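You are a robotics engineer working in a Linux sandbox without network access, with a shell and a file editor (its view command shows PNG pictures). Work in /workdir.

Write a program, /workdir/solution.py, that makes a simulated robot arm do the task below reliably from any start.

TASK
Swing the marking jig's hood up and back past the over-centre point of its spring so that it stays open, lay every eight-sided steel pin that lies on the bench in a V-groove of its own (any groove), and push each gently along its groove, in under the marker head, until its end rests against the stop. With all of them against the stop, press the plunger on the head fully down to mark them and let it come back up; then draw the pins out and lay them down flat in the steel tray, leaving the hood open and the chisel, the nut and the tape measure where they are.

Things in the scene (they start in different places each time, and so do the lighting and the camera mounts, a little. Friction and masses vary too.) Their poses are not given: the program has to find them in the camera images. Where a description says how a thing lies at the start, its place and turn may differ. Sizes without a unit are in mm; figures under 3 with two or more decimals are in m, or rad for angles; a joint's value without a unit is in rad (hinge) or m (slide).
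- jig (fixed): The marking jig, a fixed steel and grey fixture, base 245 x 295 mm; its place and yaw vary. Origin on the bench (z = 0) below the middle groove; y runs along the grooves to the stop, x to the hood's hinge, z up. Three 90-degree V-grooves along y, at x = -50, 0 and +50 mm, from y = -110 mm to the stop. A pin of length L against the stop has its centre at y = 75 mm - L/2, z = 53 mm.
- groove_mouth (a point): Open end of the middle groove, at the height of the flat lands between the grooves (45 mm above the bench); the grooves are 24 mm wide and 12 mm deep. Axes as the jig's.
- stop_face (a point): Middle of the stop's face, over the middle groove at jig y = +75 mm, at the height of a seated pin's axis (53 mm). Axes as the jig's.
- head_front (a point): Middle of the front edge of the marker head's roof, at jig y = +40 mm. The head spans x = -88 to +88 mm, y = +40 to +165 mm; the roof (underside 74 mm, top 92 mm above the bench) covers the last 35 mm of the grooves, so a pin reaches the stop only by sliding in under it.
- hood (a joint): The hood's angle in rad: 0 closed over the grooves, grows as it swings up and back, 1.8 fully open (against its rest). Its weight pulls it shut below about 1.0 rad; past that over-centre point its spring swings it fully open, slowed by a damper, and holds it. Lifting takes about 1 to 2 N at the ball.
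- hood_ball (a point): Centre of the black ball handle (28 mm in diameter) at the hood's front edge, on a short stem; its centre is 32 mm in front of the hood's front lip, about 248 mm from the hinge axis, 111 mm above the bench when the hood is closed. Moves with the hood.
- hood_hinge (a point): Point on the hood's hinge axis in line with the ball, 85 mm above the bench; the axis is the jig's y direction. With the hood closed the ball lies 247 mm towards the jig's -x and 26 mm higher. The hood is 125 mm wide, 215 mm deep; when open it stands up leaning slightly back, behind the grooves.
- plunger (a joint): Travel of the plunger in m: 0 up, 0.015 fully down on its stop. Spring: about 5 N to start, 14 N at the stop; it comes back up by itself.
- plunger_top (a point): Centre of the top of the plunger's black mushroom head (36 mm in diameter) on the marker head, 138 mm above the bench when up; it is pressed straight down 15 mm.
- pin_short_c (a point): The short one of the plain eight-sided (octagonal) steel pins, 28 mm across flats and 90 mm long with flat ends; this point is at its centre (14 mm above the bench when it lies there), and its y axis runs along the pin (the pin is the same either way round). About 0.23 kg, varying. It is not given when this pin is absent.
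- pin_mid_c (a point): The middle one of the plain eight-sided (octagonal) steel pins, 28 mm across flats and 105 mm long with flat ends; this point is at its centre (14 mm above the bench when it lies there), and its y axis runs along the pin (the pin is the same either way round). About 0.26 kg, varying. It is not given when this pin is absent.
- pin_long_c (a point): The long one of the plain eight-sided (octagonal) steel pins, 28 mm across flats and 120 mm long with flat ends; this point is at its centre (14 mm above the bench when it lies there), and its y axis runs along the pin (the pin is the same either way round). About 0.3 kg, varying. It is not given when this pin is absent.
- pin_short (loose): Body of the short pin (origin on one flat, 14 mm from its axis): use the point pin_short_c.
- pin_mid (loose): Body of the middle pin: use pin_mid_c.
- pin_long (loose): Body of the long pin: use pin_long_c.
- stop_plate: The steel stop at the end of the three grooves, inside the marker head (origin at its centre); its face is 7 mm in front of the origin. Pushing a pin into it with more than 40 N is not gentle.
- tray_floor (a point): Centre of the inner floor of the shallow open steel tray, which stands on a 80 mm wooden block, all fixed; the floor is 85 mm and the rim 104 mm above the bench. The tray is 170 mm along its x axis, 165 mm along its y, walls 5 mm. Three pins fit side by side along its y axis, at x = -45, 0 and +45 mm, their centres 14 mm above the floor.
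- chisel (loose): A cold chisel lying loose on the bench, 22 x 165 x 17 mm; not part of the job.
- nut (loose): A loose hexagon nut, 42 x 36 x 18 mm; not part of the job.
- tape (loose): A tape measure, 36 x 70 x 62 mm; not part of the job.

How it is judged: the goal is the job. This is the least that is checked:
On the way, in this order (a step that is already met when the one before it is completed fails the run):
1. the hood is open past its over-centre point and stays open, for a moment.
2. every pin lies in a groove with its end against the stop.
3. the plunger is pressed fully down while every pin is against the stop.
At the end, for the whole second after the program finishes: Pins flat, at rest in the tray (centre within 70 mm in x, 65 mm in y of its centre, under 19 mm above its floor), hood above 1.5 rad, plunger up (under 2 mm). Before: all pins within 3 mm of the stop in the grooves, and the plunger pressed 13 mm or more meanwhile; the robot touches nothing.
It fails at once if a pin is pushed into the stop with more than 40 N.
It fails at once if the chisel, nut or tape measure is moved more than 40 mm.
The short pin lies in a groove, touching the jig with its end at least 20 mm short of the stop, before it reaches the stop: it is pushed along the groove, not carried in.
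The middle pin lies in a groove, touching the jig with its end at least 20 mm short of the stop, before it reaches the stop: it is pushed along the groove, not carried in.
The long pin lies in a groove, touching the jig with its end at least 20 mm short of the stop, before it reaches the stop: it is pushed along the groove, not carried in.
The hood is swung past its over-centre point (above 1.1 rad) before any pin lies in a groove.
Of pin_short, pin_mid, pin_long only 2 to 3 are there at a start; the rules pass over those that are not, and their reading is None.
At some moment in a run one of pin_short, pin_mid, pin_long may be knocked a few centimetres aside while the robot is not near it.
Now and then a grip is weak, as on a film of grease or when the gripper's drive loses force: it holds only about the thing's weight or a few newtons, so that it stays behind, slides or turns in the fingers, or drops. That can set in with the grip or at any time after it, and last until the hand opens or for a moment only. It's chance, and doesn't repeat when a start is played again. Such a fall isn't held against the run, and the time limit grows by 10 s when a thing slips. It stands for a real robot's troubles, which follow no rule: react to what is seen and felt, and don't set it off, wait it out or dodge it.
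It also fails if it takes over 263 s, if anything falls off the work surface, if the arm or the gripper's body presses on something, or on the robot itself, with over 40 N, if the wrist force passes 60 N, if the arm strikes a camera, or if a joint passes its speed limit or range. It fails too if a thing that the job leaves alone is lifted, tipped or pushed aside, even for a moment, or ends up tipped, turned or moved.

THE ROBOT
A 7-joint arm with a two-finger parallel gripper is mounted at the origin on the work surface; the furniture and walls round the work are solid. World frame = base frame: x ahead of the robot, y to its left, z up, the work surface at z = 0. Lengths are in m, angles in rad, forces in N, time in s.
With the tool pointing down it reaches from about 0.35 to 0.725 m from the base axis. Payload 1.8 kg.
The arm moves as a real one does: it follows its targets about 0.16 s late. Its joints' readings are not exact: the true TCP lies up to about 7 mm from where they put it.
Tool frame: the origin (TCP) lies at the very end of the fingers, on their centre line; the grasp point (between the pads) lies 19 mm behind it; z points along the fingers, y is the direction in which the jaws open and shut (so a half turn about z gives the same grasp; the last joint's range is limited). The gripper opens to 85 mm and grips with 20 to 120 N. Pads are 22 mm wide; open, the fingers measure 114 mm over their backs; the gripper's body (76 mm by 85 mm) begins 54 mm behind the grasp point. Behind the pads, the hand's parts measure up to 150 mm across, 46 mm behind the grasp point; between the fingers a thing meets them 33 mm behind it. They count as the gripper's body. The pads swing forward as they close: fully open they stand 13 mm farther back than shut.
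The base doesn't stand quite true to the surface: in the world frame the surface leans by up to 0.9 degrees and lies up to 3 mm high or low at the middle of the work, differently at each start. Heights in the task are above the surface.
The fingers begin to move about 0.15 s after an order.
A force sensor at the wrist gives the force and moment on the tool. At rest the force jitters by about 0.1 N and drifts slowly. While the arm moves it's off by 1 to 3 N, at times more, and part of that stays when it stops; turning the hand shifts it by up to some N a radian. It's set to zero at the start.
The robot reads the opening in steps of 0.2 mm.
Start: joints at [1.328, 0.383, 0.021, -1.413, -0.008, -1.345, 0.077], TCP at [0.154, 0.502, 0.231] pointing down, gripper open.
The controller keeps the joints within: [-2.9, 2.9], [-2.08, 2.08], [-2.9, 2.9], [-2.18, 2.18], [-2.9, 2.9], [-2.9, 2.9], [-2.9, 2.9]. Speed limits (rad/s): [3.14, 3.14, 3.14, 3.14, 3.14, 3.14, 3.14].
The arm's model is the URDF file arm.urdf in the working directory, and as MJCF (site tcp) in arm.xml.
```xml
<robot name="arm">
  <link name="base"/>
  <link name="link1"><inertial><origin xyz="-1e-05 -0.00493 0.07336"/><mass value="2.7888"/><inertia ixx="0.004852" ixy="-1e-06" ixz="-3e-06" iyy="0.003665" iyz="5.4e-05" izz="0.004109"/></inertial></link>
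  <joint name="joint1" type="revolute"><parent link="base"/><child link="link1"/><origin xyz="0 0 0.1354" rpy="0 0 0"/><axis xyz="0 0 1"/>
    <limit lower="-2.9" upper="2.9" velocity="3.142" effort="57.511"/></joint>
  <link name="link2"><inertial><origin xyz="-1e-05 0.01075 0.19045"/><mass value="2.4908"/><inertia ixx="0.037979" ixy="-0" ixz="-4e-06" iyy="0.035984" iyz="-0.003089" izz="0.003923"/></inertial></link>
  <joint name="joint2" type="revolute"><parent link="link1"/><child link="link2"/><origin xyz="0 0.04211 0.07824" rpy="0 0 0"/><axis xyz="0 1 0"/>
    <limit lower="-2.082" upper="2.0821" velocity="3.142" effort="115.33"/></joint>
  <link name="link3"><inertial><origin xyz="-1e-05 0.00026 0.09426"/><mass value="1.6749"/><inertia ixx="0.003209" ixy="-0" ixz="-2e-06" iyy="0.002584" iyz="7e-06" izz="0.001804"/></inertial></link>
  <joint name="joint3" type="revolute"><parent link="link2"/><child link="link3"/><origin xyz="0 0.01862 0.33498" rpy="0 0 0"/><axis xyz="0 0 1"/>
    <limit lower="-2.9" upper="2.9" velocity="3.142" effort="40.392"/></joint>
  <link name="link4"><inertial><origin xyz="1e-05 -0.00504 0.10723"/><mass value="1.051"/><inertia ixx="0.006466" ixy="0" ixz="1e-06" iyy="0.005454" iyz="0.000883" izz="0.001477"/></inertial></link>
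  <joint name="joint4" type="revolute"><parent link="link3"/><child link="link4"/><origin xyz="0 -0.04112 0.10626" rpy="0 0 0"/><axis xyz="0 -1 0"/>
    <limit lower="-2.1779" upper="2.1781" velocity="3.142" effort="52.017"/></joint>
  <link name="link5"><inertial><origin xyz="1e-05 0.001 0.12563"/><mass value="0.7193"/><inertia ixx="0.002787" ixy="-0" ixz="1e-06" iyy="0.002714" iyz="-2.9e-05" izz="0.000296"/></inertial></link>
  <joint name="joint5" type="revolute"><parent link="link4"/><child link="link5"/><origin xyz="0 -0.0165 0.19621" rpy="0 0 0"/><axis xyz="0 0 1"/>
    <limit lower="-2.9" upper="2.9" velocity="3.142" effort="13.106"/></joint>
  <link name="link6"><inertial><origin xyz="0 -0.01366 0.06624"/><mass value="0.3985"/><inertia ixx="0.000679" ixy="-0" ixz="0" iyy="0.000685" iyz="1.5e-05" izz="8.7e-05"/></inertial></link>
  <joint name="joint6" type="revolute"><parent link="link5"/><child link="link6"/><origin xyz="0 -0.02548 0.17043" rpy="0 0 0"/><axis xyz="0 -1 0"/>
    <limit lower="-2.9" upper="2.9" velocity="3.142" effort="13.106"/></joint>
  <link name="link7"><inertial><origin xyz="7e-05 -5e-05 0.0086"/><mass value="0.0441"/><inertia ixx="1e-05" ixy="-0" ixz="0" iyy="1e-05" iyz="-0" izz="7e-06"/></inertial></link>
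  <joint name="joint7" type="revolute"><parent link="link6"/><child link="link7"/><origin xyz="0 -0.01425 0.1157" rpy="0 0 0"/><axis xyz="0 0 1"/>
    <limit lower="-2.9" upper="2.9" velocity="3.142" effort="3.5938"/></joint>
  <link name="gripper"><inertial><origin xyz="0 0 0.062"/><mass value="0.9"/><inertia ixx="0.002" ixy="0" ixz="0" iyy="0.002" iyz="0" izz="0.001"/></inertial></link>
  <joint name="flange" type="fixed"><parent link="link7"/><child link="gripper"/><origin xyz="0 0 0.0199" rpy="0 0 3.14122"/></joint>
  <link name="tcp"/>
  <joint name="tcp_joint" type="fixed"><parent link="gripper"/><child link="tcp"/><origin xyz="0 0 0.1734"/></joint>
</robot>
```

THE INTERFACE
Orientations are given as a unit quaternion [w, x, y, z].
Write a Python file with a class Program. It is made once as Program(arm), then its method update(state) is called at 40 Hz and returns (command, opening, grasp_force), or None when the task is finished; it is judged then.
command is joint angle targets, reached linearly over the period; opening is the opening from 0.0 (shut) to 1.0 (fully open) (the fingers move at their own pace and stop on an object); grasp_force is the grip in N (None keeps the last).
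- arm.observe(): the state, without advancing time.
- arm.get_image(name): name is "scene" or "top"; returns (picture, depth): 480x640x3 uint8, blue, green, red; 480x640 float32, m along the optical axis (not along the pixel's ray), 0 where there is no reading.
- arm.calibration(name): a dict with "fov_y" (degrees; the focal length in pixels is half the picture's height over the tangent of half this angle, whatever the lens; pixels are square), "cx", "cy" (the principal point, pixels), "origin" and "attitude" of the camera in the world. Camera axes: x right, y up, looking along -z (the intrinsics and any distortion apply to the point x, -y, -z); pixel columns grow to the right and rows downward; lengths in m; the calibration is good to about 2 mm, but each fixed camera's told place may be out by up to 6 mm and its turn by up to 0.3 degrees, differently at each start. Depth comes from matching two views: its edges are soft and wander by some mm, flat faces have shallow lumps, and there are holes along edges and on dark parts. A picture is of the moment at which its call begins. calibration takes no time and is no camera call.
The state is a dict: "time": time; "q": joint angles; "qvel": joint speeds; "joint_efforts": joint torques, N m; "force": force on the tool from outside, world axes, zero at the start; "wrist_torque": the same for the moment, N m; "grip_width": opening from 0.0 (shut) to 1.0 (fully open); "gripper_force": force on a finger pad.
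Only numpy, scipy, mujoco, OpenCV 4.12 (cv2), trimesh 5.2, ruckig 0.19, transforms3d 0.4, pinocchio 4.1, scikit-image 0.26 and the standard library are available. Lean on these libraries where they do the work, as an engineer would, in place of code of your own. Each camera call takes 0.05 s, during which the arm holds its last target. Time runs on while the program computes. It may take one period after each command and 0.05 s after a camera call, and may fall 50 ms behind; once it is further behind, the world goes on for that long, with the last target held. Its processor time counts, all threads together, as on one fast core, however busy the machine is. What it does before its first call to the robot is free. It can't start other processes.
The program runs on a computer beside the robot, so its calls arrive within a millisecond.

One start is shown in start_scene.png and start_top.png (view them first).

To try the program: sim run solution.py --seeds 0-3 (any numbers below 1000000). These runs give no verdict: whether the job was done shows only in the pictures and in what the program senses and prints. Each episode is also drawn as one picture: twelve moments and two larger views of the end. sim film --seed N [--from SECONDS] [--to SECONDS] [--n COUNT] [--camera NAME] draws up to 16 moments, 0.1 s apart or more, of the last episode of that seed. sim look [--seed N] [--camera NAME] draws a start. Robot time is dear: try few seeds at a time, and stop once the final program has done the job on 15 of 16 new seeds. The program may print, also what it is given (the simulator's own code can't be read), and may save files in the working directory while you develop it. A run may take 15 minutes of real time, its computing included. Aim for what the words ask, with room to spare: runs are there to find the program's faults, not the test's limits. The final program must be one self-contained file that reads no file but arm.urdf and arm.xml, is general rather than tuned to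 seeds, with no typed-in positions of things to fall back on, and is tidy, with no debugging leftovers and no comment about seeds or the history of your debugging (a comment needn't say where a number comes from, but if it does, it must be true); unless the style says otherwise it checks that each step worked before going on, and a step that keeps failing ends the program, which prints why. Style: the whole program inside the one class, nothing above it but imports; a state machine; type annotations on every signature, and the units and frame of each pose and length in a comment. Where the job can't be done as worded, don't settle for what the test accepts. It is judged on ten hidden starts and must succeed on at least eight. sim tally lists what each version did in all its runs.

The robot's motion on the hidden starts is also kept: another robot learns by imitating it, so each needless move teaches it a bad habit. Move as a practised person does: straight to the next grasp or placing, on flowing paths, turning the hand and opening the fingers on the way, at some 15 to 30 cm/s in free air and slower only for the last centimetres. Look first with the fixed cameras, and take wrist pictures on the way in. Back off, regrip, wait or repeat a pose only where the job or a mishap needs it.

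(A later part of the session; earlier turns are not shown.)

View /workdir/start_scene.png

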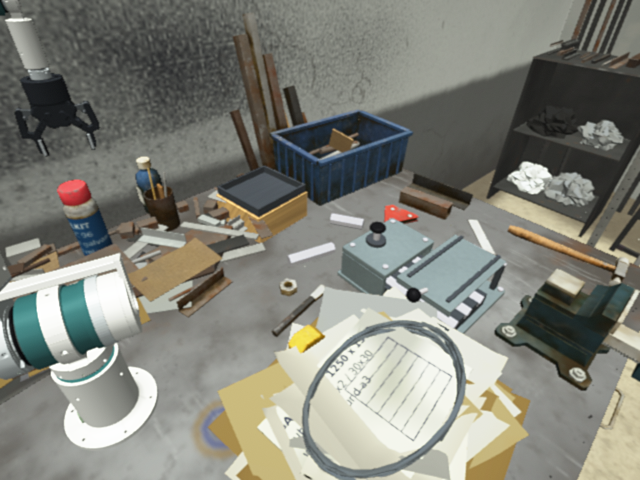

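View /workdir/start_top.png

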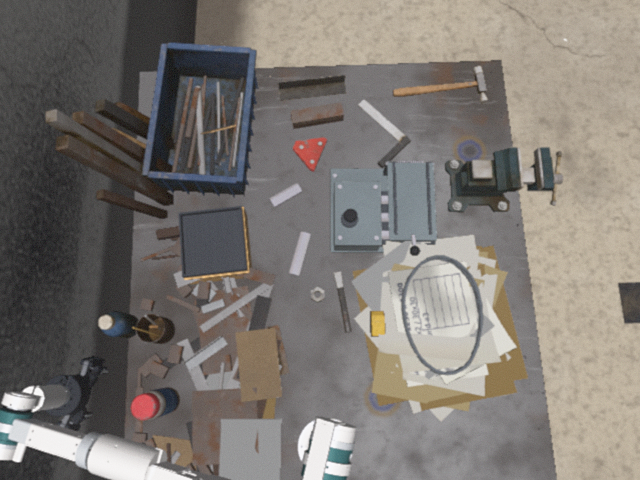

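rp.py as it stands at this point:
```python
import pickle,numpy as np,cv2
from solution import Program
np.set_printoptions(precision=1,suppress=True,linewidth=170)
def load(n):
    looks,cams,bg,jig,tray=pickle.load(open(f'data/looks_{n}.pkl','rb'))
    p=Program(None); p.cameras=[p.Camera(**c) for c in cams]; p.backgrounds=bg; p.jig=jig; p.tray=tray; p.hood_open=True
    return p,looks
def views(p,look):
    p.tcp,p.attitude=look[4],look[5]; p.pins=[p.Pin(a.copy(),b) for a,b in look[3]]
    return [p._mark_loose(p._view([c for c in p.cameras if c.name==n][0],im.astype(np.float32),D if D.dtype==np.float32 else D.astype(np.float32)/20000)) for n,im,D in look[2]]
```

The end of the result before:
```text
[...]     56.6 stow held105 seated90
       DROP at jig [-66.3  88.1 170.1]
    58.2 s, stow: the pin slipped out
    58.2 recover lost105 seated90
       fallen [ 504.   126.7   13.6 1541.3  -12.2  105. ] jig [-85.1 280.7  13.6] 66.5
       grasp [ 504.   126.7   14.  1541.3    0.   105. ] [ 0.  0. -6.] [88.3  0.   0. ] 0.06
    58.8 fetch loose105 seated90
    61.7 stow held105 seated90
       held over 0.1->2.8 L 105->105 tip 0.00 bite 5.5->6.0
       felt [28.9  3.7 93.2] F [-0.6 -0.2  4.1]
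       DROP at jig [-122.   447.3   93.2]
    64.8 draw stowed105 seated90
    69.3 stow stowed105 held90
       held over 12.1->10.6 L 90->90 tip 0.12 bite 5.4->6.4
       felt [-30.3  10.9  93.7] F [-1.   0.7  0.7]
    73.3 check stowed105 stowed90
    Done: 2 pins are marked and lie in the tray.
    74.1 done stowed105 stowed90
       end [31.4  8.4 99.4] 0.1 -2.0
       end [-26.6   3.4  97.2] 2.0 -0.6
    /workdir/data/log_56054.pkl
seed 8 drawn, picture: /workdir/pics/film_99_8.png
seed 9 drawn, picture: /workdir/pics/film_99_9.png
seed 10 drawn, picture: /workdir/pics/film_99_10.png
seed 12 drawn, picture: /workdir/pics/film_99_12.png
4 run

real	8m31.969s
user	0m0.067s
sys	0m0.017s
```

```bash
cd /workdir; python - <<'E'
from rp import *
p,looks=load(56054)
for l in looks:
    V=views(p,l)
    if not any(abs(p._in_jig(q.pose)[0]+.05)<.01 for q in p._having('seated')): continue
    for v in V:
        P=p._into(p.jig,v.points); m=(abs(P[...,0]+.05)<.008)&(P[...,1]<-.033)&(P[...,1]>-.17)&(P[...,2]>.061)&(P[...,2]<.072)&(v.loose>.5)
        print('%.1f'%l[0],v.camera.name,round(p._rear_end([v],-.05)*1e3,1),m.sum(),(P[m][np.argsort(-P[m][:,1])[:7]]*1e3).round().astype(int).tolist())
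E
```

```text
21.1 scene -29.6 14 [[-55, -127, 66], [-53, -132, 67], [-51, -135, 66], [-52, -138, 66], [-53, -141, 67], [-49, -143, 64], [-56, -144, 71]]
24.9 scene -31.3 23 [[-55, -116, 62], [-58, -122, 66], [-51, -122, 62], [-56, -123, 66], [-50, -126, 62], [-58, -128, 69], [-51, -133, 66]]
24.9 top -38.2 5 [[-51, -33, 64], [-54, -34, 62], [-45, -38, 64], [-58, -157, 61], [-58, -159, 63]]
24.9 scene -29.9 20 [[-58, -102, 61], [-56, -112, 61], [-56, -117, 63], [-49, -126, 61], [-51, -131, 64], [-47, -131, 62], [-57, -132, 69]]
31.2 scene -30.1 17 [[-57, -115, 62], [-57, -126, 66], [-51, -129, 63], [-55, -129, 66], [-53, -134, 66], [-58, -135, 70], [-49, -139, 62]]
36.1 scene -30.9 19 [[-57, -106, 62], [-54, -118, 62], [-51, -122, 62], [-56, -127, 67], [-47, -131, 61], [-51, -131, 64], [-56, -132, 69]]
36.1 top inf 5 [[-51, -62, 65], [-53, -63, 61], [-46, -64, 70], [-47, -65, 62], [-58, -159, 62]]
36.1 scene -31.1 22 [[-57, -109, 61], [-58, -118, 65], [-58, -122, 67], [-56, -123, 66], [-51, -127, 63], [-57, -128, 68], [-47, -131, 62]]
38.4 top -38.3 13 [[-48, -33, 63], [-51, -34, 62], [-56, -34, 63], [-45, -36, 63], [-48, -36, 61], [-51, -36, 63], [-45, -38, 63]]
38.4 scene -30.6 16 [[-52, -127, 64], [-57, -128, 69], [-48, -133, 64], [-55, -133, 70], [-52, -133, 68], [-49, -136, 65], [-48, -142, 65]]
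46.1 scene -30.2 18 [[-57, -113, 62], [-57, -117, 64], [-47, -131, 61], [-53, -132, 66], [-57, -132, 70], [-51, -135, 66], [-57, -136, 72]]
49.0 scene -156.4 20 [[-57, -109, 61], [-56, -114, 63], [-53, -119, 63], [-52, -127, 64], [-50, -131, 64], [-48, -134, 62], [-51, -137, 65]]
```

```bash
cd /workdir && wc -l solution.py && sed -n 1,480p solution.py
```

```bash
cd /workdir && cat dev.py; cat ed.py; cat rp.py; sim tally
```

```text
1255 solution.py
from collections import deque
from collections.abc import Callable, Generator
from dataclasses import dataclass, field, replace
from itertools import product
from typing import Any

import cv2
import mujoco
import numpy as np
from scipy import ndimage, optimize
from scipy.spatial import KDTree
from scipy.spatial.transform import Rotation


class Program:
    """Opens the jig's hood, loads the pins, marks them and lays them in the tray.

    Units are m, rad, s and N throughout. Frames:
      world  the robot's base frame.
      bench  the world frame levelled so that z = 0 is the work surface; the default frame.
      jig, tray  as in the task, with z = 0 on the bench.
    Poses:
      place  [x, y, yaw] of the jig or the tray, bench frame.
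      pin    [x, y, z, yaw, pitch, length]: its centre and axis, bench frame.
      hand   [x, y, z, yaw, lean x, lean y] of the TCP, bench frame. The jaws close across the
             direction yaw; the lean is a rotation vector away from pointing straight down.
    """

    Steps = Generator[None, None, Any]  # a piece of the job; it yields once per control period

    PERIOD = 0.025  # s
    MIDDLE = np.array([0.5, 0.0, 0.0])  # m, world: middle of the arm's working range

    # Jig, in the jig frame (m). Boxes are [x min, x max, y min, y max, top].
    HEAD = (-0.088, 0.088, 0.040, 0.165, 0.092)
    JIG_BOXES = (
        HEAD,
        (-0.090, 0.155, -0.120, 0.175, 0.012),  # base plate
        (-0.075, 0.075, -0.110, 0.040, 0.045),  # grooved block
        (-0.044, 0.004, 0.101, 0.149, 0.138),  # plunger with its collar
        (0.120, 0.215, -0.108, 0.025, 0.340),  # hinge posts and the open hood
    )
    SHUT_HOOD = (-0.122, 0.145, -0.105, 0.022, 0.125)
    SCREWS = tuple(product((-0.070, 0.070), (0.055, 0.150), (0.098,)))
    RIBS = tuple(product(np.linspace(-0.04, 0.12, 9), (-0.0865, 0.0035), (0.100,)))
    BALL = (-0.107, -0.0415, 0.111)
    HINGE = (0.140, -0.0415, 0.085)
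    PLUNGER = (-0.020, 0.125, 0.138)
    GROOVES = (-0.050, 0.0, 0.050)  # x
    STOP_Y = 0.075
    CLEAR_Y = 0.024  # a pin whose front end is here can pass the edge of the roof
    SEAT_Z = 0.053  # axis of a pin in a groove

    # Tray, in the tray frame (m).
    TRAY_BOX = (-0.085, 0.085, -0.0825, 0.0825, 0.104)
    TRAY_BLOCK = (-0.090, 0.090, -0.088, 0.088, 0.085)  # the block, up to the tray's floor
    TRAY_FLOOR = 0.085

    # Pins (m).
    RADIUS = 0.014  # half the width across flats
    LENGTHS = (0.090, 0.105, 0.120)
    # Weights of the evidence [steel, right depth, not there] for a pin in plain sight or under scrap.
    PLAIN = (0.6, 1.0, -1.5)
    BURIED = (1.0, 0.15, -1.5)
    PLAIN_SIGHT = 18.0  # cm2: the least score of a pin in plain sight
    GLIMPSE = 2.2  # cm2: the least score for which a buried pin is felt for

    # Hand (m).
    FULL_OPENING = 0.085
    SLACK = 0.0018  # at a pin's width the pads stand this much wider than the opening reads
    PAD_HALF = 0.011  # half a pad's width
    FINGER = 0.0145  # a finger's thickness
    BITE = 0.006  # how far the TCP should reach past the axis of a pin
    BODY_RADIUS = 0.0375
    FLANGE = 0.1734  # from the TCP back to the flat top of the gripper's body

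    # Motion.
    CARRY_Z = 0.170  # m: a carried pin clears the plunger
    HOVER = 0.040  # m: length of the straight last stretch before a grasp or a placing
    FAST, NEAR, CREEP = 0.26, 0.06, 0.018  # m/s
    TURN = 1.4  # rad/s
    FIRM, LIGHT = 60.0, 20.0  # N of grip
    BUMP = 20.0  # N of sudden force that stops any move
    TRIES = 8  # mishaps that one step may have

    class Mishap(Exception):
        """A step did not work."""

    @dataclass(eq=False)
    class Pin:
        """What is known of one pin."""

        pose: np.ndarray
        status: str = "loose"  # or "held", "laid" in a groove, "seated" at the stop, "stowed", "lost"
        buried: bool = False  # only slivers of it show through the scrap
        certain: bool = True  # it has been seen plainly or felt
        misses: list[np.ndarray] = field(default_factory=list)  # poses at which grasping it failed

    @dataclass
    class Camera:
        """A fixed camera; origin (m) and rotation are in the bench frame once it is levelled."""

        name: str
        focal: float  # pixels
        centre: np.ndarray  # pixels
        origin: np.ndarray
        rotation: np.ndarray  # columns: right, down, forward
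        grey: float = 0.0  # the tint of plain grey metal

        def project(self, points: np.ndarray) -> tuple[np.ndarray, np.ndarray, np.ndarray]:
            """Column and row (pixels) and depth (m) of points."""
            local = (points - self.origin.astype(points.dtype)) @ self.rotation.astype(points.dtype)
            scale = self.focal / local[..., 2]
            return (local[..., 0] * scale + float(self.centre[0]),
                    local[..., 1] * scale + float(self.centre[1]), local[..., 2])

        def sample(self, image: np.ndarray, points: np.ndarray) -> np.ndarray:
            """The image's values where the points appear."""
            column, row, _ = self.project(points)
            return ndimage.map_coordinates(image, [row, column], order=1)

        def cloud(self, depth: np.ndarray) -> np.ndarray:
            """The point (m) seen at each pixel."""
            right = (np.arange(depth.shape[1]) - self.centre[0]) / self.focal
            down = (np.arange(depth.shape[0]) - self.centre[1]) / self.focal
            local = cv2.merge([depth * right.astype(np.float32),
                               depth * down.astype(np.float32)[:, None], depth])
            return cv2.transform(local, np.c_[self.rotation, self.origin])

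    @dataclass
    class View:
        """One camera's picture, as maps per pixel."""

        camera: "Program.Camera"
        depth: np.ndarray  # m, 0 where there is no reading
        points: np.ndarray  # m, bench frame
        shade: np.ndarray  # log brightness over the bench's
        tint: np.ndarray  # log of blue over red, above the bench's
        loose: np.ndarray | None = None  # 0..1: could be a pin, and is no known surface
        steel: np.ndarray | None = None  # 0..1: loose, and of the pins' bluish colour
        likely: np.ndarray | None = None  # 0..1: loose, and bluish or bright

    # ------------------------------------------------------------------ state machine

    def __init__(self, arm: Any) -> None:
        cv2.setNumThreads(1)
        self.arm = arm
        self.model = mujoco.MjModel.from_xml_path("arm.xml")
        self.data = mujoco.MjData(self.model)
        self.random = np.random.default_rng(0)

        # The scene; the survey fills it in.
        self.cameras: tuple[Program.Camera, ...] = ()  # top, scene
        self.backgrounds: dict[str, np.ndarray] = {}  # m: each camera's first depth picture
        self.bench_rotation, self.bench_origin = np.eye(3), np.zeros(3)  # the bench frame in the world
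        self.jig, self.tray = np.zeros(3), np.zeros(3)  # places
        self.clutter = KDTree(np.zeros((1, 3)))  # m, bench frame: things to keep the hand off
        self.pins: list[Program.Pin] = []
        self.hood_open = False
        self.marked = False

        # The hand.
        self.joints = np.zeros(7)  # rad: the last targets
        self.goal = np.zeros(6)  # hand pose that the smoothed targets follow
        self.trail: deque[np.ndarray] = deque(maxlen=15)  # the last goals, less the arm's error
        self.window = np.hanning(17)[1:-1] / np.hanning(17).sum()
        self.error = np.zeros(3)  # m, bench frame: true TCP less the TCP by the joint readings
        self.sightings: list[tuple[np.ndarray, np.ndarray]] = []  # m, bench frame: (TCP, error)
        self.opening, self.grip = self.FULL_OPENING, self.LIGHT  # m, N
        self.tcp, self.attitude = np.zeros(3), np.eye(3)  # m, bench frame: as sensed
        self.width = self.FULL_OPENING  # m: as sensed
        self.forces: deque[np.ndarray] = deque(maxlen=20)  # N, bench frame
        self.pin: Program.Pin | None = None  # the pin being handled
        self.overhang = 0.0  # m: from the grip to a held pin's centre, along the hand's x
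        self.bite = self.BITE  # m: how far the TCP reaches past the held pin's axis

        self.states: dict[str, Callable[[], Program.Steps]] = {
            "survey": self._survey, "open hood": self._open_hood, "fetch": self._fetch,
            "draw": self._draw, "lay": self._lay, "push": self._push, "press": self._press,
            "stow": self._stow, "check": self._check, "recover": self._recover}
        self.mishaps = dict.fromkeys(self.states, 0)
        self.state = "survey"
        self.steps = self._survey()

    def update(self, state: dict) -> tuple[np.ndarray, float, float] | None:
        """Runs the current state for one period. A state's generator returns the next state."""
        self._sense(state)
        while True:
            try:
                next(self.steps)
                break
            except StopIteration as end:
                self.state = end.value
            except self.Mishap as mishap:
                print(f"{state['time']:.1f} s, {self.state}: {mishap}")
                self.mishaps[self.state] += 1
                if self.mishaps[self.state] >= (3 if self.state == "recover" else self.TRIES):
                    print(f"Giving up: '{self.state}' keeps failing ({mishap}).")
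                    return None
                self.state = "recover" if self.pins else "survey"
            if self.state == "done":
                print(f"Done: {len(self.pins)} pins are marked and lie in the tray.")
                return None
            self.steps = self.states[self.state]()
        if self.trail:
            self.trail.append(self.goal - np.r_[self.error, 0.0, 0.0, 0.0])
            self.joints = self._inverse(self.window @ np.array(self.trail))
        return self.joints.copy(), max(self.opening - self.SLACK, 0.0) / self.FULL_OPENING, self.grip

    def _having(self, *statuses: str) -> list[Pin]:
        """The pins that have one of these statuses."""
        return [pin for pin in self.pins if pin.status in statuses]

    def _next_state(self) -> str:
        """What the job needs next; also chooses the pin to handle."""
        if not self.hood_open:
            return "open hood"
        if self._having("held"):
            return "stow" if self.marked and not self._tray_blocker() else "lay"
        if self._having("lost"):
            return "recover"
        if self._having("laid") and not self.marked:
            self.pin = min(self._having("laid"), key=lambda pin: self._pin_gap(pin.pose, self.tcp))
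            return "push"
        loose = self._having("loose") or self._tray_blocker()
        if loose:
            self.pin = min(loose, key=lambda pin: (
                -round(pin.pose[2], 2), pin.buried, len(pin.misses), np.linalg.norm(pin.pose[:2] - self.jig[:2])))
            return "fetch"
        if not self.marked:
            return "press"
        if self._having("laid", "seated"):
            self.pin = min(self._having("laid", "seated"), key=lambda pin: self._in_jig(pin.pose)[0])
            return "draw"
        return "check"

    # ------------------------------------------------------------------ states

    def _survey(self) -> Steps:
        """Finds everything with the fixed cameras, before the arm moves."""
        self.joints = self.arm.observe()["q"].copy()
        views = self._survey_fixtures()
        if views is None:
            raise self.Mishap("the jig or the tray is not to be seen")
        self._find_new_pins(views, False)
        self._find_new_pins(views, True)
        if not self.pins:
            raise self.Mishap("no pin is to be seen")
        self._map_clutter(views)
        self._sense(self.arm.observe())
        self._sight_hand(views[1])
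        self.goal = np.r_[self.tcp, np.arctan2(self.attitude[1, 0], self.attitude[0, 0]), 0.0, 0.0]
        self._halt()
        yield
        return self._next_state()

    def _open_hood(self) -> Steps:
        """Takes the ball, leads it over the over-centre point and lets the spring do the rest."""
        hinge, ball = np.array(self.HINGE), np.array(self.BALL)
        yaw = self._nearest_yaw(self.jig[2], self.jig)
        hinge_axis = np.array([-np.sin(self.jig[2]), np.cos(self.jig[2])])

        def on_ball(angle: float) -> np.ndarray:
            # The hand leans outwards as the ball rises, to stay within the arm's reach.
            centre = hinge + Rotation.from_euler("y", angle).apply(ball - hinge)
            pose = np.r_[self._out_of(self.jig, centre), yaw, -0.3 * angle * hinge_axis]
            return self._backed(pose, -0.015)

        yield from self._travel(self._backed(on_ball(0.0), self.HOVER), max(self.goal[2], self.CARRY_Z), 0.060)
        self._sight_hand(*self._look("scene"))
        yield from self._reach(on_ball(0.0))
        if not 0.023 < (yield from self._close(self.LIGHT)) < 0.033:
            raise self.Mishap("missed the hood's ball")
        for angle in np.linspace(0.0, 1.3, 27)[1:]:
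            yield from self._glide(on_ball(angle), 0.10 if angle < 0.12 else 0.17, 30.0)
            if self.width < 0.020:
                raise self.Mishap("the hood's ball slipped out")
        yield from self._wait(0.3, 30.0)
        self.opening = 0.055
        yield from self._wait(0.2, 30.0)
        self.hood_open = True
        self._follow_up(self._look("top", "scene"))
        away = self._out_of(self.jig, self._into(self.jig, self.goal[:3]) + [-0.045, 0.0, 0.010])
        yield from self._glide(np.r_[away, self.goal[3:]], 0.18)
        return self._next_state()

    def _fetch(self) -> Steps:
        """Picks up a loose pin."""
        pin = self.pin
        grasp, opening = self._plan_grasp(pin)
        yield from self._travel(self._backed(grasp, self.HOVER), self.CARRY_Z, opening)
        views = self._look("scene")
        self._sight_hand(*views)
        if self._hood_angle(*views) < 1.15:
            raise self.Mishap("the hood did not stay open")
        if pin in self._follow_up(views):
            return self._next_state()
        pin.status = "lost"  # until the fingers have it
        pin.misses.append(pin.pose.copy())
        yield from self._reach(grasp)
        yield from self._take(pin)
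        yield from self._glide(self._backed(self.goal, self.HOVER), 0.14)
        return self._next_state()

    def _lay(self) -> Steps:
        """Lays the held pin in a free groove, short of the head."""
        yield from self._set_down(self._groove_seat, "laid", 0.036)
        return self._next_state()

    def _push(self) -> Steps:
        """Pushes a laid pin along its groove to the stop, with the shut fingertips on its rear end."""
        pin = self.pin
        x, y, _ = self._in_jig(pin.pose)
        yaw = self._nearest_yaw(self.jig[2] + np.pi / 2, pin.pose)

        def at(along: float, height: float = self.SEAT_Z) -> np.ndarray:
            return np.r_[self._out_of(self.jig, [x, along, height]), yaw, 0.0, 0.0]

        behind = y - pin.pose[5] / 2 - self.PAD_HALF - 0.011
        self.grip = self.LIGHT
        if self._pin_gap(pin.pose, self.tcp) < 0.0:  # the open fingers still straddle the pin
            yield from self._glide(at(y - self.overhang * np.cos(yaw - self.jig[2] - np.pi / 2) - 0.012), self.NEAR)
            yield from self._glide(at(behind), 0.12)
            yield from self._wait(0.25)
        else:
            yield from self._travel(at(behind, self.SEAT_Z + self.HOVER), self.CARRY_Z, 0.0)
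            yield from self._reach(at(behind))
        self.opening = 0.0
        yield from self._wait(0.15)
        views = self._look("top", "scene")
        self._follow_up(views, pin)
        if not self._having("loose", "lost"):
            self._find_new_pins(views, False)
        if (yield from self._close(self.LIGHT)) > 0.005:
            raise self.Mishap("the fingers shut on the pin, not behind it")
        home = self.STOP_Y - pin.pose[5] - self.PAD_HALF
        last = self.STOP_Y - min(self.LENGTHS) - self.PAD_HALF + 0.030  # the arm gives that much
        touched = yield from self._feel([(at(max(home - 0.004, behind)), self.NEAR), (at(last), 0.03)], 4.5)
        reached = self._into(self.jig, self.tcp)[1]
        length = self.STOP_Y - reached - self.PAD_HALF - 0.001
        pin.pose[5] = min(self.LENGTHS, key=lambda nominal: abs(nominal - length))
        yield from self._glide(at(reached - 0.008, self.SEAT_Z + 0.002), self.NEAR)
        if not touched or abs(length - pin.pose[5]) > 0.006:
            pin.status = "lost"
            raise self.Mishap("the pin did not arrive at the stop")
        pin.pose[:3] = self._out_of(self.jig, [x, self.STOP_Y - pin.pose[5] / 2, self.SEAT_Z])
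        pin.status = "seated"
        yield from self._glide(at(reached - 0.012, self.SEAT_Z + 0.030), 0.15)
        return self._next_state()

    def _press(self) -> Steps:
        """Presses the plunger down on to its stop and lets it rise."""
        top = np.r_[self._out_of(self.jig, self.PLUNGER), self.goal[3], 0.0, 0.0]
        yield from self._travel(self._backed(top, 0.015), self.CARRY_Z, 0.0)
        views = self._look("scene")
        self._sight_hand(*views)
        if self._follow_up(views):
            return self._next_state()
        pressed = yield from self._feel([(self._backed(top, -0.010), 0.035), (self._backed(top, -0.032), 0.022)], 22.0)
        yield from self._wait(0.15, 40.0)
        travel = top[2] - self.tcp[2]
        yield from self._glide(self._backed(top, 0.012), 0.08, 40.0)
        if not pressed or not 0.0125 < travel < 0.021:
            raise self.Mishap("the plunger did not go fully down")
        self.marked = True
        return self._next_state()

    def _draw(self) -> Steps:
        """Takes a pin in a groove and draws it out from under the head."""
        pin = self.pin
        x, y, _ = self._in_jig(pin.pose)
        beside = [self._in_jig(other.pose)[0] - x for other in self._having("laid", "seated")]
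        sides = [np.sign(apart) for apart in beside if 0.025 < abs(apart) < 0.075]
        yaw = self._nearest_yaw(self.jig[2] + np.pi / 2, pin.pose)
        hold = np.array([x - 0.0015 * sum(sides), min(y, self.HEAD[2] - 0.022), self.SEAT_Z - self.BITE])
        grasp = np.r_[self._out_of(self.jig, hold), yaw, 0.0, 0.0]
        opening = (0.050, 0.039, 0.036)[min(len(sides), 2)]
        yield from self._travel(self._backed(grasp, self.HOVER), self.CARRY_Z, opening)
        views = self._look("scene")
        self._sight_hand(*views)
        if self._follow_up(views):
            return self._next_state()
        pin.status = "lost"  # until the fingers have it
        yield from self._reach(grasp)
        yield from self._take(pin)
        pull = max(y + pin.pose[5] / 2 - self.CLEAR_Y, 0.0)
        for back, up, speed in ((0.15 * pull, 0.002, self.NEAR), (pull, 0.003, 0.10), (pull + 0.004, 0.030, 0.12)):
            point = self._out_of(self.jig, [x, hold[1] - back, hold[2] + up])
            yield from self._glide(np.r_[point, grasp[3:]], speed)
        return self._next_state()

    def _stow(self) -> Steps:
        """Lays the held pin down in the tray."""
        if (yield from self._set_down(self._tray_seat, "stowed", 0.033)):
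            yield from self._follow([(self._backed(self.goal, 0.012), self.NEAR), (self._backed(self.goal, 0.036), 0.14)])
        return self._next_state()

    def _check(self) -> Steps:
        """Lifts the hand clear and makes sure that all is left as it should be."""
        yield from self._glide(np.r_[self.goal[:2], max(self.goal[2], self.CARRY_Z + 0.02), self.goal[3:]], 0.16)
        yield from self._wait(0.4)
        views = self._look("top", "scene")
        if self._hood_angle(views[1]) < 1.5:
            raise self.Mishap("the hood is not open")
        for pin in self.pins:
            pin.pose, score = self._fit_pin(views, pin.pose, (0.003, 0.003, 0.002, 0.03, 0.02, 0.0))
            if score < 8.0 or not self._lies_in_tray(pin.pose):
                pin.status = "lost"
        if self._having("lost"):
            raise self.Mishap("a pin does not lie flat in the tray")
        return "done"

    def _recover(self) -> Steps:
        """Frees the hand after a mishap and finds out where things are now."""
        if self._having("held"):
            if np.linalg.norm(self.tcp[:2] - self.pin.pose[:2]) > 0.10:
                yield from self._glide(np.r_[self.goal[:2], self.goal[2] + 0.04, self.goal[3:]], 0.10, 40.0)
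                return self._next_state()
            self.pin.status, self.grip = "lost", self.LIGHT  # it caught on the way up: put it back
            yield from self._feel([(np.r_[self.goal[:2], self.pin.pose[2] - self.BITE, self.goal[3:]], 0.04)], 12.0)
        if self.opening < self.width - 0.003 and self.width > 0.022:
            self.opening = min(self.width + 0.008, self.FULL_OPENING)
            yield from self._wait(0.3, 45.0)
        lift = max(self.goal[2], self.CARRY_Z)
        yield from self._follow([(np.r_[self.goal[:2], min(self.goal[2] + 0.02, lift), self.goal[3:]], self.NEAR),
                                 (np.r_[self.goal[:2], lift, self.goal[3], 0.0, 0.0], 0.18)], 42.0)
        for _ in range(8):  # until things have come to rest, a hood that got away included
            yield from self._wait(0.6)
            angle = self._hood_angle(*self._look("scene"))
            if not 0.2 < angle < 1.3:
                break
        self.hood_open = angle > 1.15
        beyond_tray = np.r_[0.0, 0.0, np.arctan2(self.tray[1], self.tray[0]) + 0.35]
        asides = [self._out_of(self.jig, [-0.15, -0.16, 0.24]), self._out_of(beyond_tray, [0.45, 0.0, 0.26])]
        if np.linalg.norm(self.tcp[:2] - self.jig[:2]) < 0.22:
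            asides.reverse()
        for aside in [None, *asides]:
            if aside is not None:  # the arm may be hiding the pin
                yield from self._travel(np.r_[aside, self._nearest_yaw(self.goal[3], aside), 0.0, 0.0], aside[2], self.opening)
                yield from self._wait(0.5)
            self._follow_up(self._look("top", "scene", frames=2), anywhere=aside is not None)
            if not self._having("lost"):
                return self._next_state()
        raise self.Mishap("a pin is nowhere to be seen")

    # ------------------------------------------------------------------ handling

    def _close(self, grip: float) -> Steps:
        """Shuts the fingers with a force (N); returns the width (m) at which they stop."""
        self.opening, self.grip = 0.0, grip
        widths = []
        while len(widths) < 60 and self.width > 0.004:
            widths.append(self.width)
            if len(widths) > 11 and abs(widths[-1] - widths[-4]) < 0.0005:
                break
            yield
        return self.width

    def _reach(self, target: np.ndarray) -> Steps:
        """The last stretch down to a hand pose, where the fingers should meet nothing."""
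        if (yield from self._feel([(self._backed(target, 0.006), self.NEAR), (target, 0.035)], 8.0, 0.25)):
            if np.linalg.norm(self.tcp - target[:3]) > 0.005:
                raise self.Mishap("the fingers came down on something")

    def _take(self, pin: Pin) -> Steps:
        """Grips the pin between the fingers."""
        if not 0.026 < (yield from self._close(self.FIRM)) < 0.032:
            raise self.Mishap("the fingers did not close on the pin")
        self.overhang, _, self.bite = (pin.pose[:3] - self.tcp) @ self.attitude * [1.0, 1.0, -1.0]
        pin.status, pin.buried, pin.certain, pin.misses = "held", False, True, []

    def _set_down(self, find_seat: Callable[[], np.ndarray], status: str, opening: float) -> Steps:
        """Carries the held pin to a seat, lowers it on to it and opens the fingers to `opening` (m).

        A seat is [x, y, z, yaw] of the pin's centre, bench frame. Returns whether the pin was let go.
        """
        pin, seat = self.pin, find_seat()

        def hand() -> np.ndarray:
            yaw = self._nearest_yaw(seat[3], seat)
```

```text
import numpy as np, pickle, time, os
_ns={'__name__':__name__}; exec(open('/workdir/solution.py').read(),globals())
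Base=Program
np.set_printoptions(precision=1,suppress=True,linewidth=200)
class Program(Base):
    def __init__(s,arm):
        super().__init__(arm); s.log=[]; s.looks=[]; s.pics=[]; s.last=None; s.t=0
    def _sight_hand(s,v):
        e=s.error.copy(); n=len(s.sightings); super()._sight_hand(v); (np.linalg.norm(s.error-e)>.0025 or len(s.sightings)==n) and print('   sight',s.error*1e3,'d',(s.error-e)*1e3,'' if len(s.sightings)>n else 'FAILED', 'hood %.2f'%s._hood_angle(v))
    def _see_held_pin(s,v):
        b=s.bite; o,L=s.overhang,s.pin.pose[5]; r=super()._see_held_pin(v); print('   held over %.1f->%.1f L %.0f->%.0f tip %.2f bite %.1f->%.1f'%(o*1e3,s.overhang*1e3,L*1e3,s.pin.pose[5]*1e3,r,b*1e3,s.bite*1e3)); return r
    def _is_gone(s,v,p):
        r=super()._is_gone(v,p); e=s._evidence(v,p[None],24)[0]
        if r or e[2]>2+.1*e[1]: print('   gone?',r,p*1e3,e)
        return r
    def _plan_grasp(s,pin):
        g,o=super()._plan_grasp(pin); print('   grasp',pin.pose*1e3,(g[:3]-pin.pose[:3])*1e3,g[3:]*57.3,o); return g,o
    def _feel(s,path,*a,**k):
        r=yield from super()._feel(path,*a,**k)
        if r: print('   felt',s._into(s.tray if s.state=='stow' else s.jig,s.tcp)*1e3,'F',s.forces[-1])
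        return r
    def _close(s,g):
        r=yield from super()._close(g)
        if r>.005 and abs(r-.028)>.0007: print('   width %.1f'%(r*1e3),'F',s.forces[-1])
        return r
    def _find_fallen_pin(s,v,L):
        p,sc=super()._find_fallen_pin(v,L); print('   fallen',p*1e3,'jig',s._in_jig(p)*1e3,'%.1f'%sc); return p,sc
    def _has_moved(s,v,p):
        r=super()._has_moved(v,p)
        if r: print('   moved',p.status,s._in_jig(p.pose)*1e3)
        return r
    def _frames(s,n,c):
        r=super()._frames(n,c); s.pics.append((n,r[0].astype(np.uint8),(r[1].clip(0,3)*20000).astype(np.uint16))); return r
    def _look(s,*a,**k):
        s.pics=[]; r=super()._look(*a,**k); s.looks.append((s.t,s.state,s.pics,[(p.pose.copy(),p.status) for p in s.pins],s.tcp.copy(),s.attitude.copy())); return r
    def _find_grooved_pin(s,v,L):
        p=super()._find_grooved_pin(v,L); p is None or print('   grooved',s._in_jig(p)*1e3); return p
    def update(s,st):
        s.t=st['time']; r=super().update(st) if sum(s.mishaps.values())<5 else None
        if s.state!=s.last: print('%.1f'%st['time'],s.state,' '.join(p.status+str(round(p.pose[5]*1e3)) for p in s.pins)); s.last=s.state
        s.log.append((st['time'],s.state,s.tcp.copy(),s.goal.copy(),st['force'],s.width,st['gripper_force'],st['q'],s.opening))
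        if r is None:
            for p in s.pins: print('   end',s._into(s.tray,p.pose[:3])*1e3,s._wrap(p.pose[3]-s.tray[2]-np.pi/2)*57.3//.1/10,p.pose[4]*57.3//.1/10)
            n='/workdir/data/log_%d.pkl'%(s.jig[0]*1e5); print(n); pickle.dump((s.log,s.jig,s.tray),open(n,'wb')); pickle.dump((s.looks[:30],[vars(c) for c in s.cameras],s.backgrounds,s.jig,s.tray),open(n.replace('log','looks'),'wb'))
        return r
class Ed:
    def __init__(s): s.s=open('solution.py').read()
    def rep(s,a,b):
        assert s.s.count(a)==1,(s.s.count(a),a); s.s=s.s.replace(a,b)
    def fn(s,name,new):
        import re
        a=s.s.index('    def %s('%name); m=re.search(r'\n\n    (def |@|# ---)',s.s[a:]); b=a+m.start() if m else len(s.s)
        s.s=s.s[:a]+new.strip('\n')+s.s[b:]
    def save(s): open('solution.py','w').write(s.s)
import pickle,numpy as np,cv2
from solution import Program
np.set_printoptions(precision=1,suppress=True,linewidth=170)
def load(n):
    looks,cams,bg,jig,tray=pickle.load(open(f'data/looks_{n}.pkl','rb'))
    p=Program(None); p.cameras=[p.Camera(**c) for c in cams]; p.backgrounds=bg; p.jig=jig; p.tray=tray; p.hood_open=True
    return p,looks
def views(p,look):
    p.tcp,p.attitude=look[4],look[5]; p.pins=[p.Pin(a.copy(),b) for a,b in look[3]]
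    return [p._mark_loose(p._view([c for c in p.cameras if c.name==n][0],im.astype(np.float32),D if D.dtype==np.float32 else D.astype(np.float32)/20000)) for n,im,D in look[2]]
version 1, grab.py: 8 runs, on seeds 0-7; peak wrist force 0 N, highest fall 0 mm, largest shift of a thing to be left alone 0 mm
version 2, grab.py: 72 runs, on seeds 8-79; peak wrist force 1 N, highest fall 0 mm, largest shift of a thing to be left alone 0 mm
version 3, exp1.py: 2 runs, on seeds 0-1; peak wrist force 13 N, highest fall 0 mm, largest shift of a thing to be left alone 0 mm
version 4, dev.py: 1 runs, on seeds 0; peak wrist force 29 N, highest fall 1 mm, largest shift of a thing to be left alone 0 mm
version 5, dev.py: 4 runs, on seeds 2-3,6-7; peak wrist force 23 N, highest fall 2 mm, largest shift of a thing to be left alone 0 mm
version 6, dev.py: 4 runs, on seeds 2-3,6-7; peak wrist force 32 N, highest fall 7 mm, largest shift of a thing to be left alone 0 mm
version 7, dev.py: 4 runs, on seeds 3,7,28,32; peak wrist force 28 N, highest fall 1 mm, largest shift of a thing to be left alone 10 mm
version 8, drop.py: 4 runs, on seeds 8-10,12; peak wrist force 28 N, highest fall 76 mm, largest shift of a thing to be left alone 0 mm
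The program as it stands hasn't run.
```

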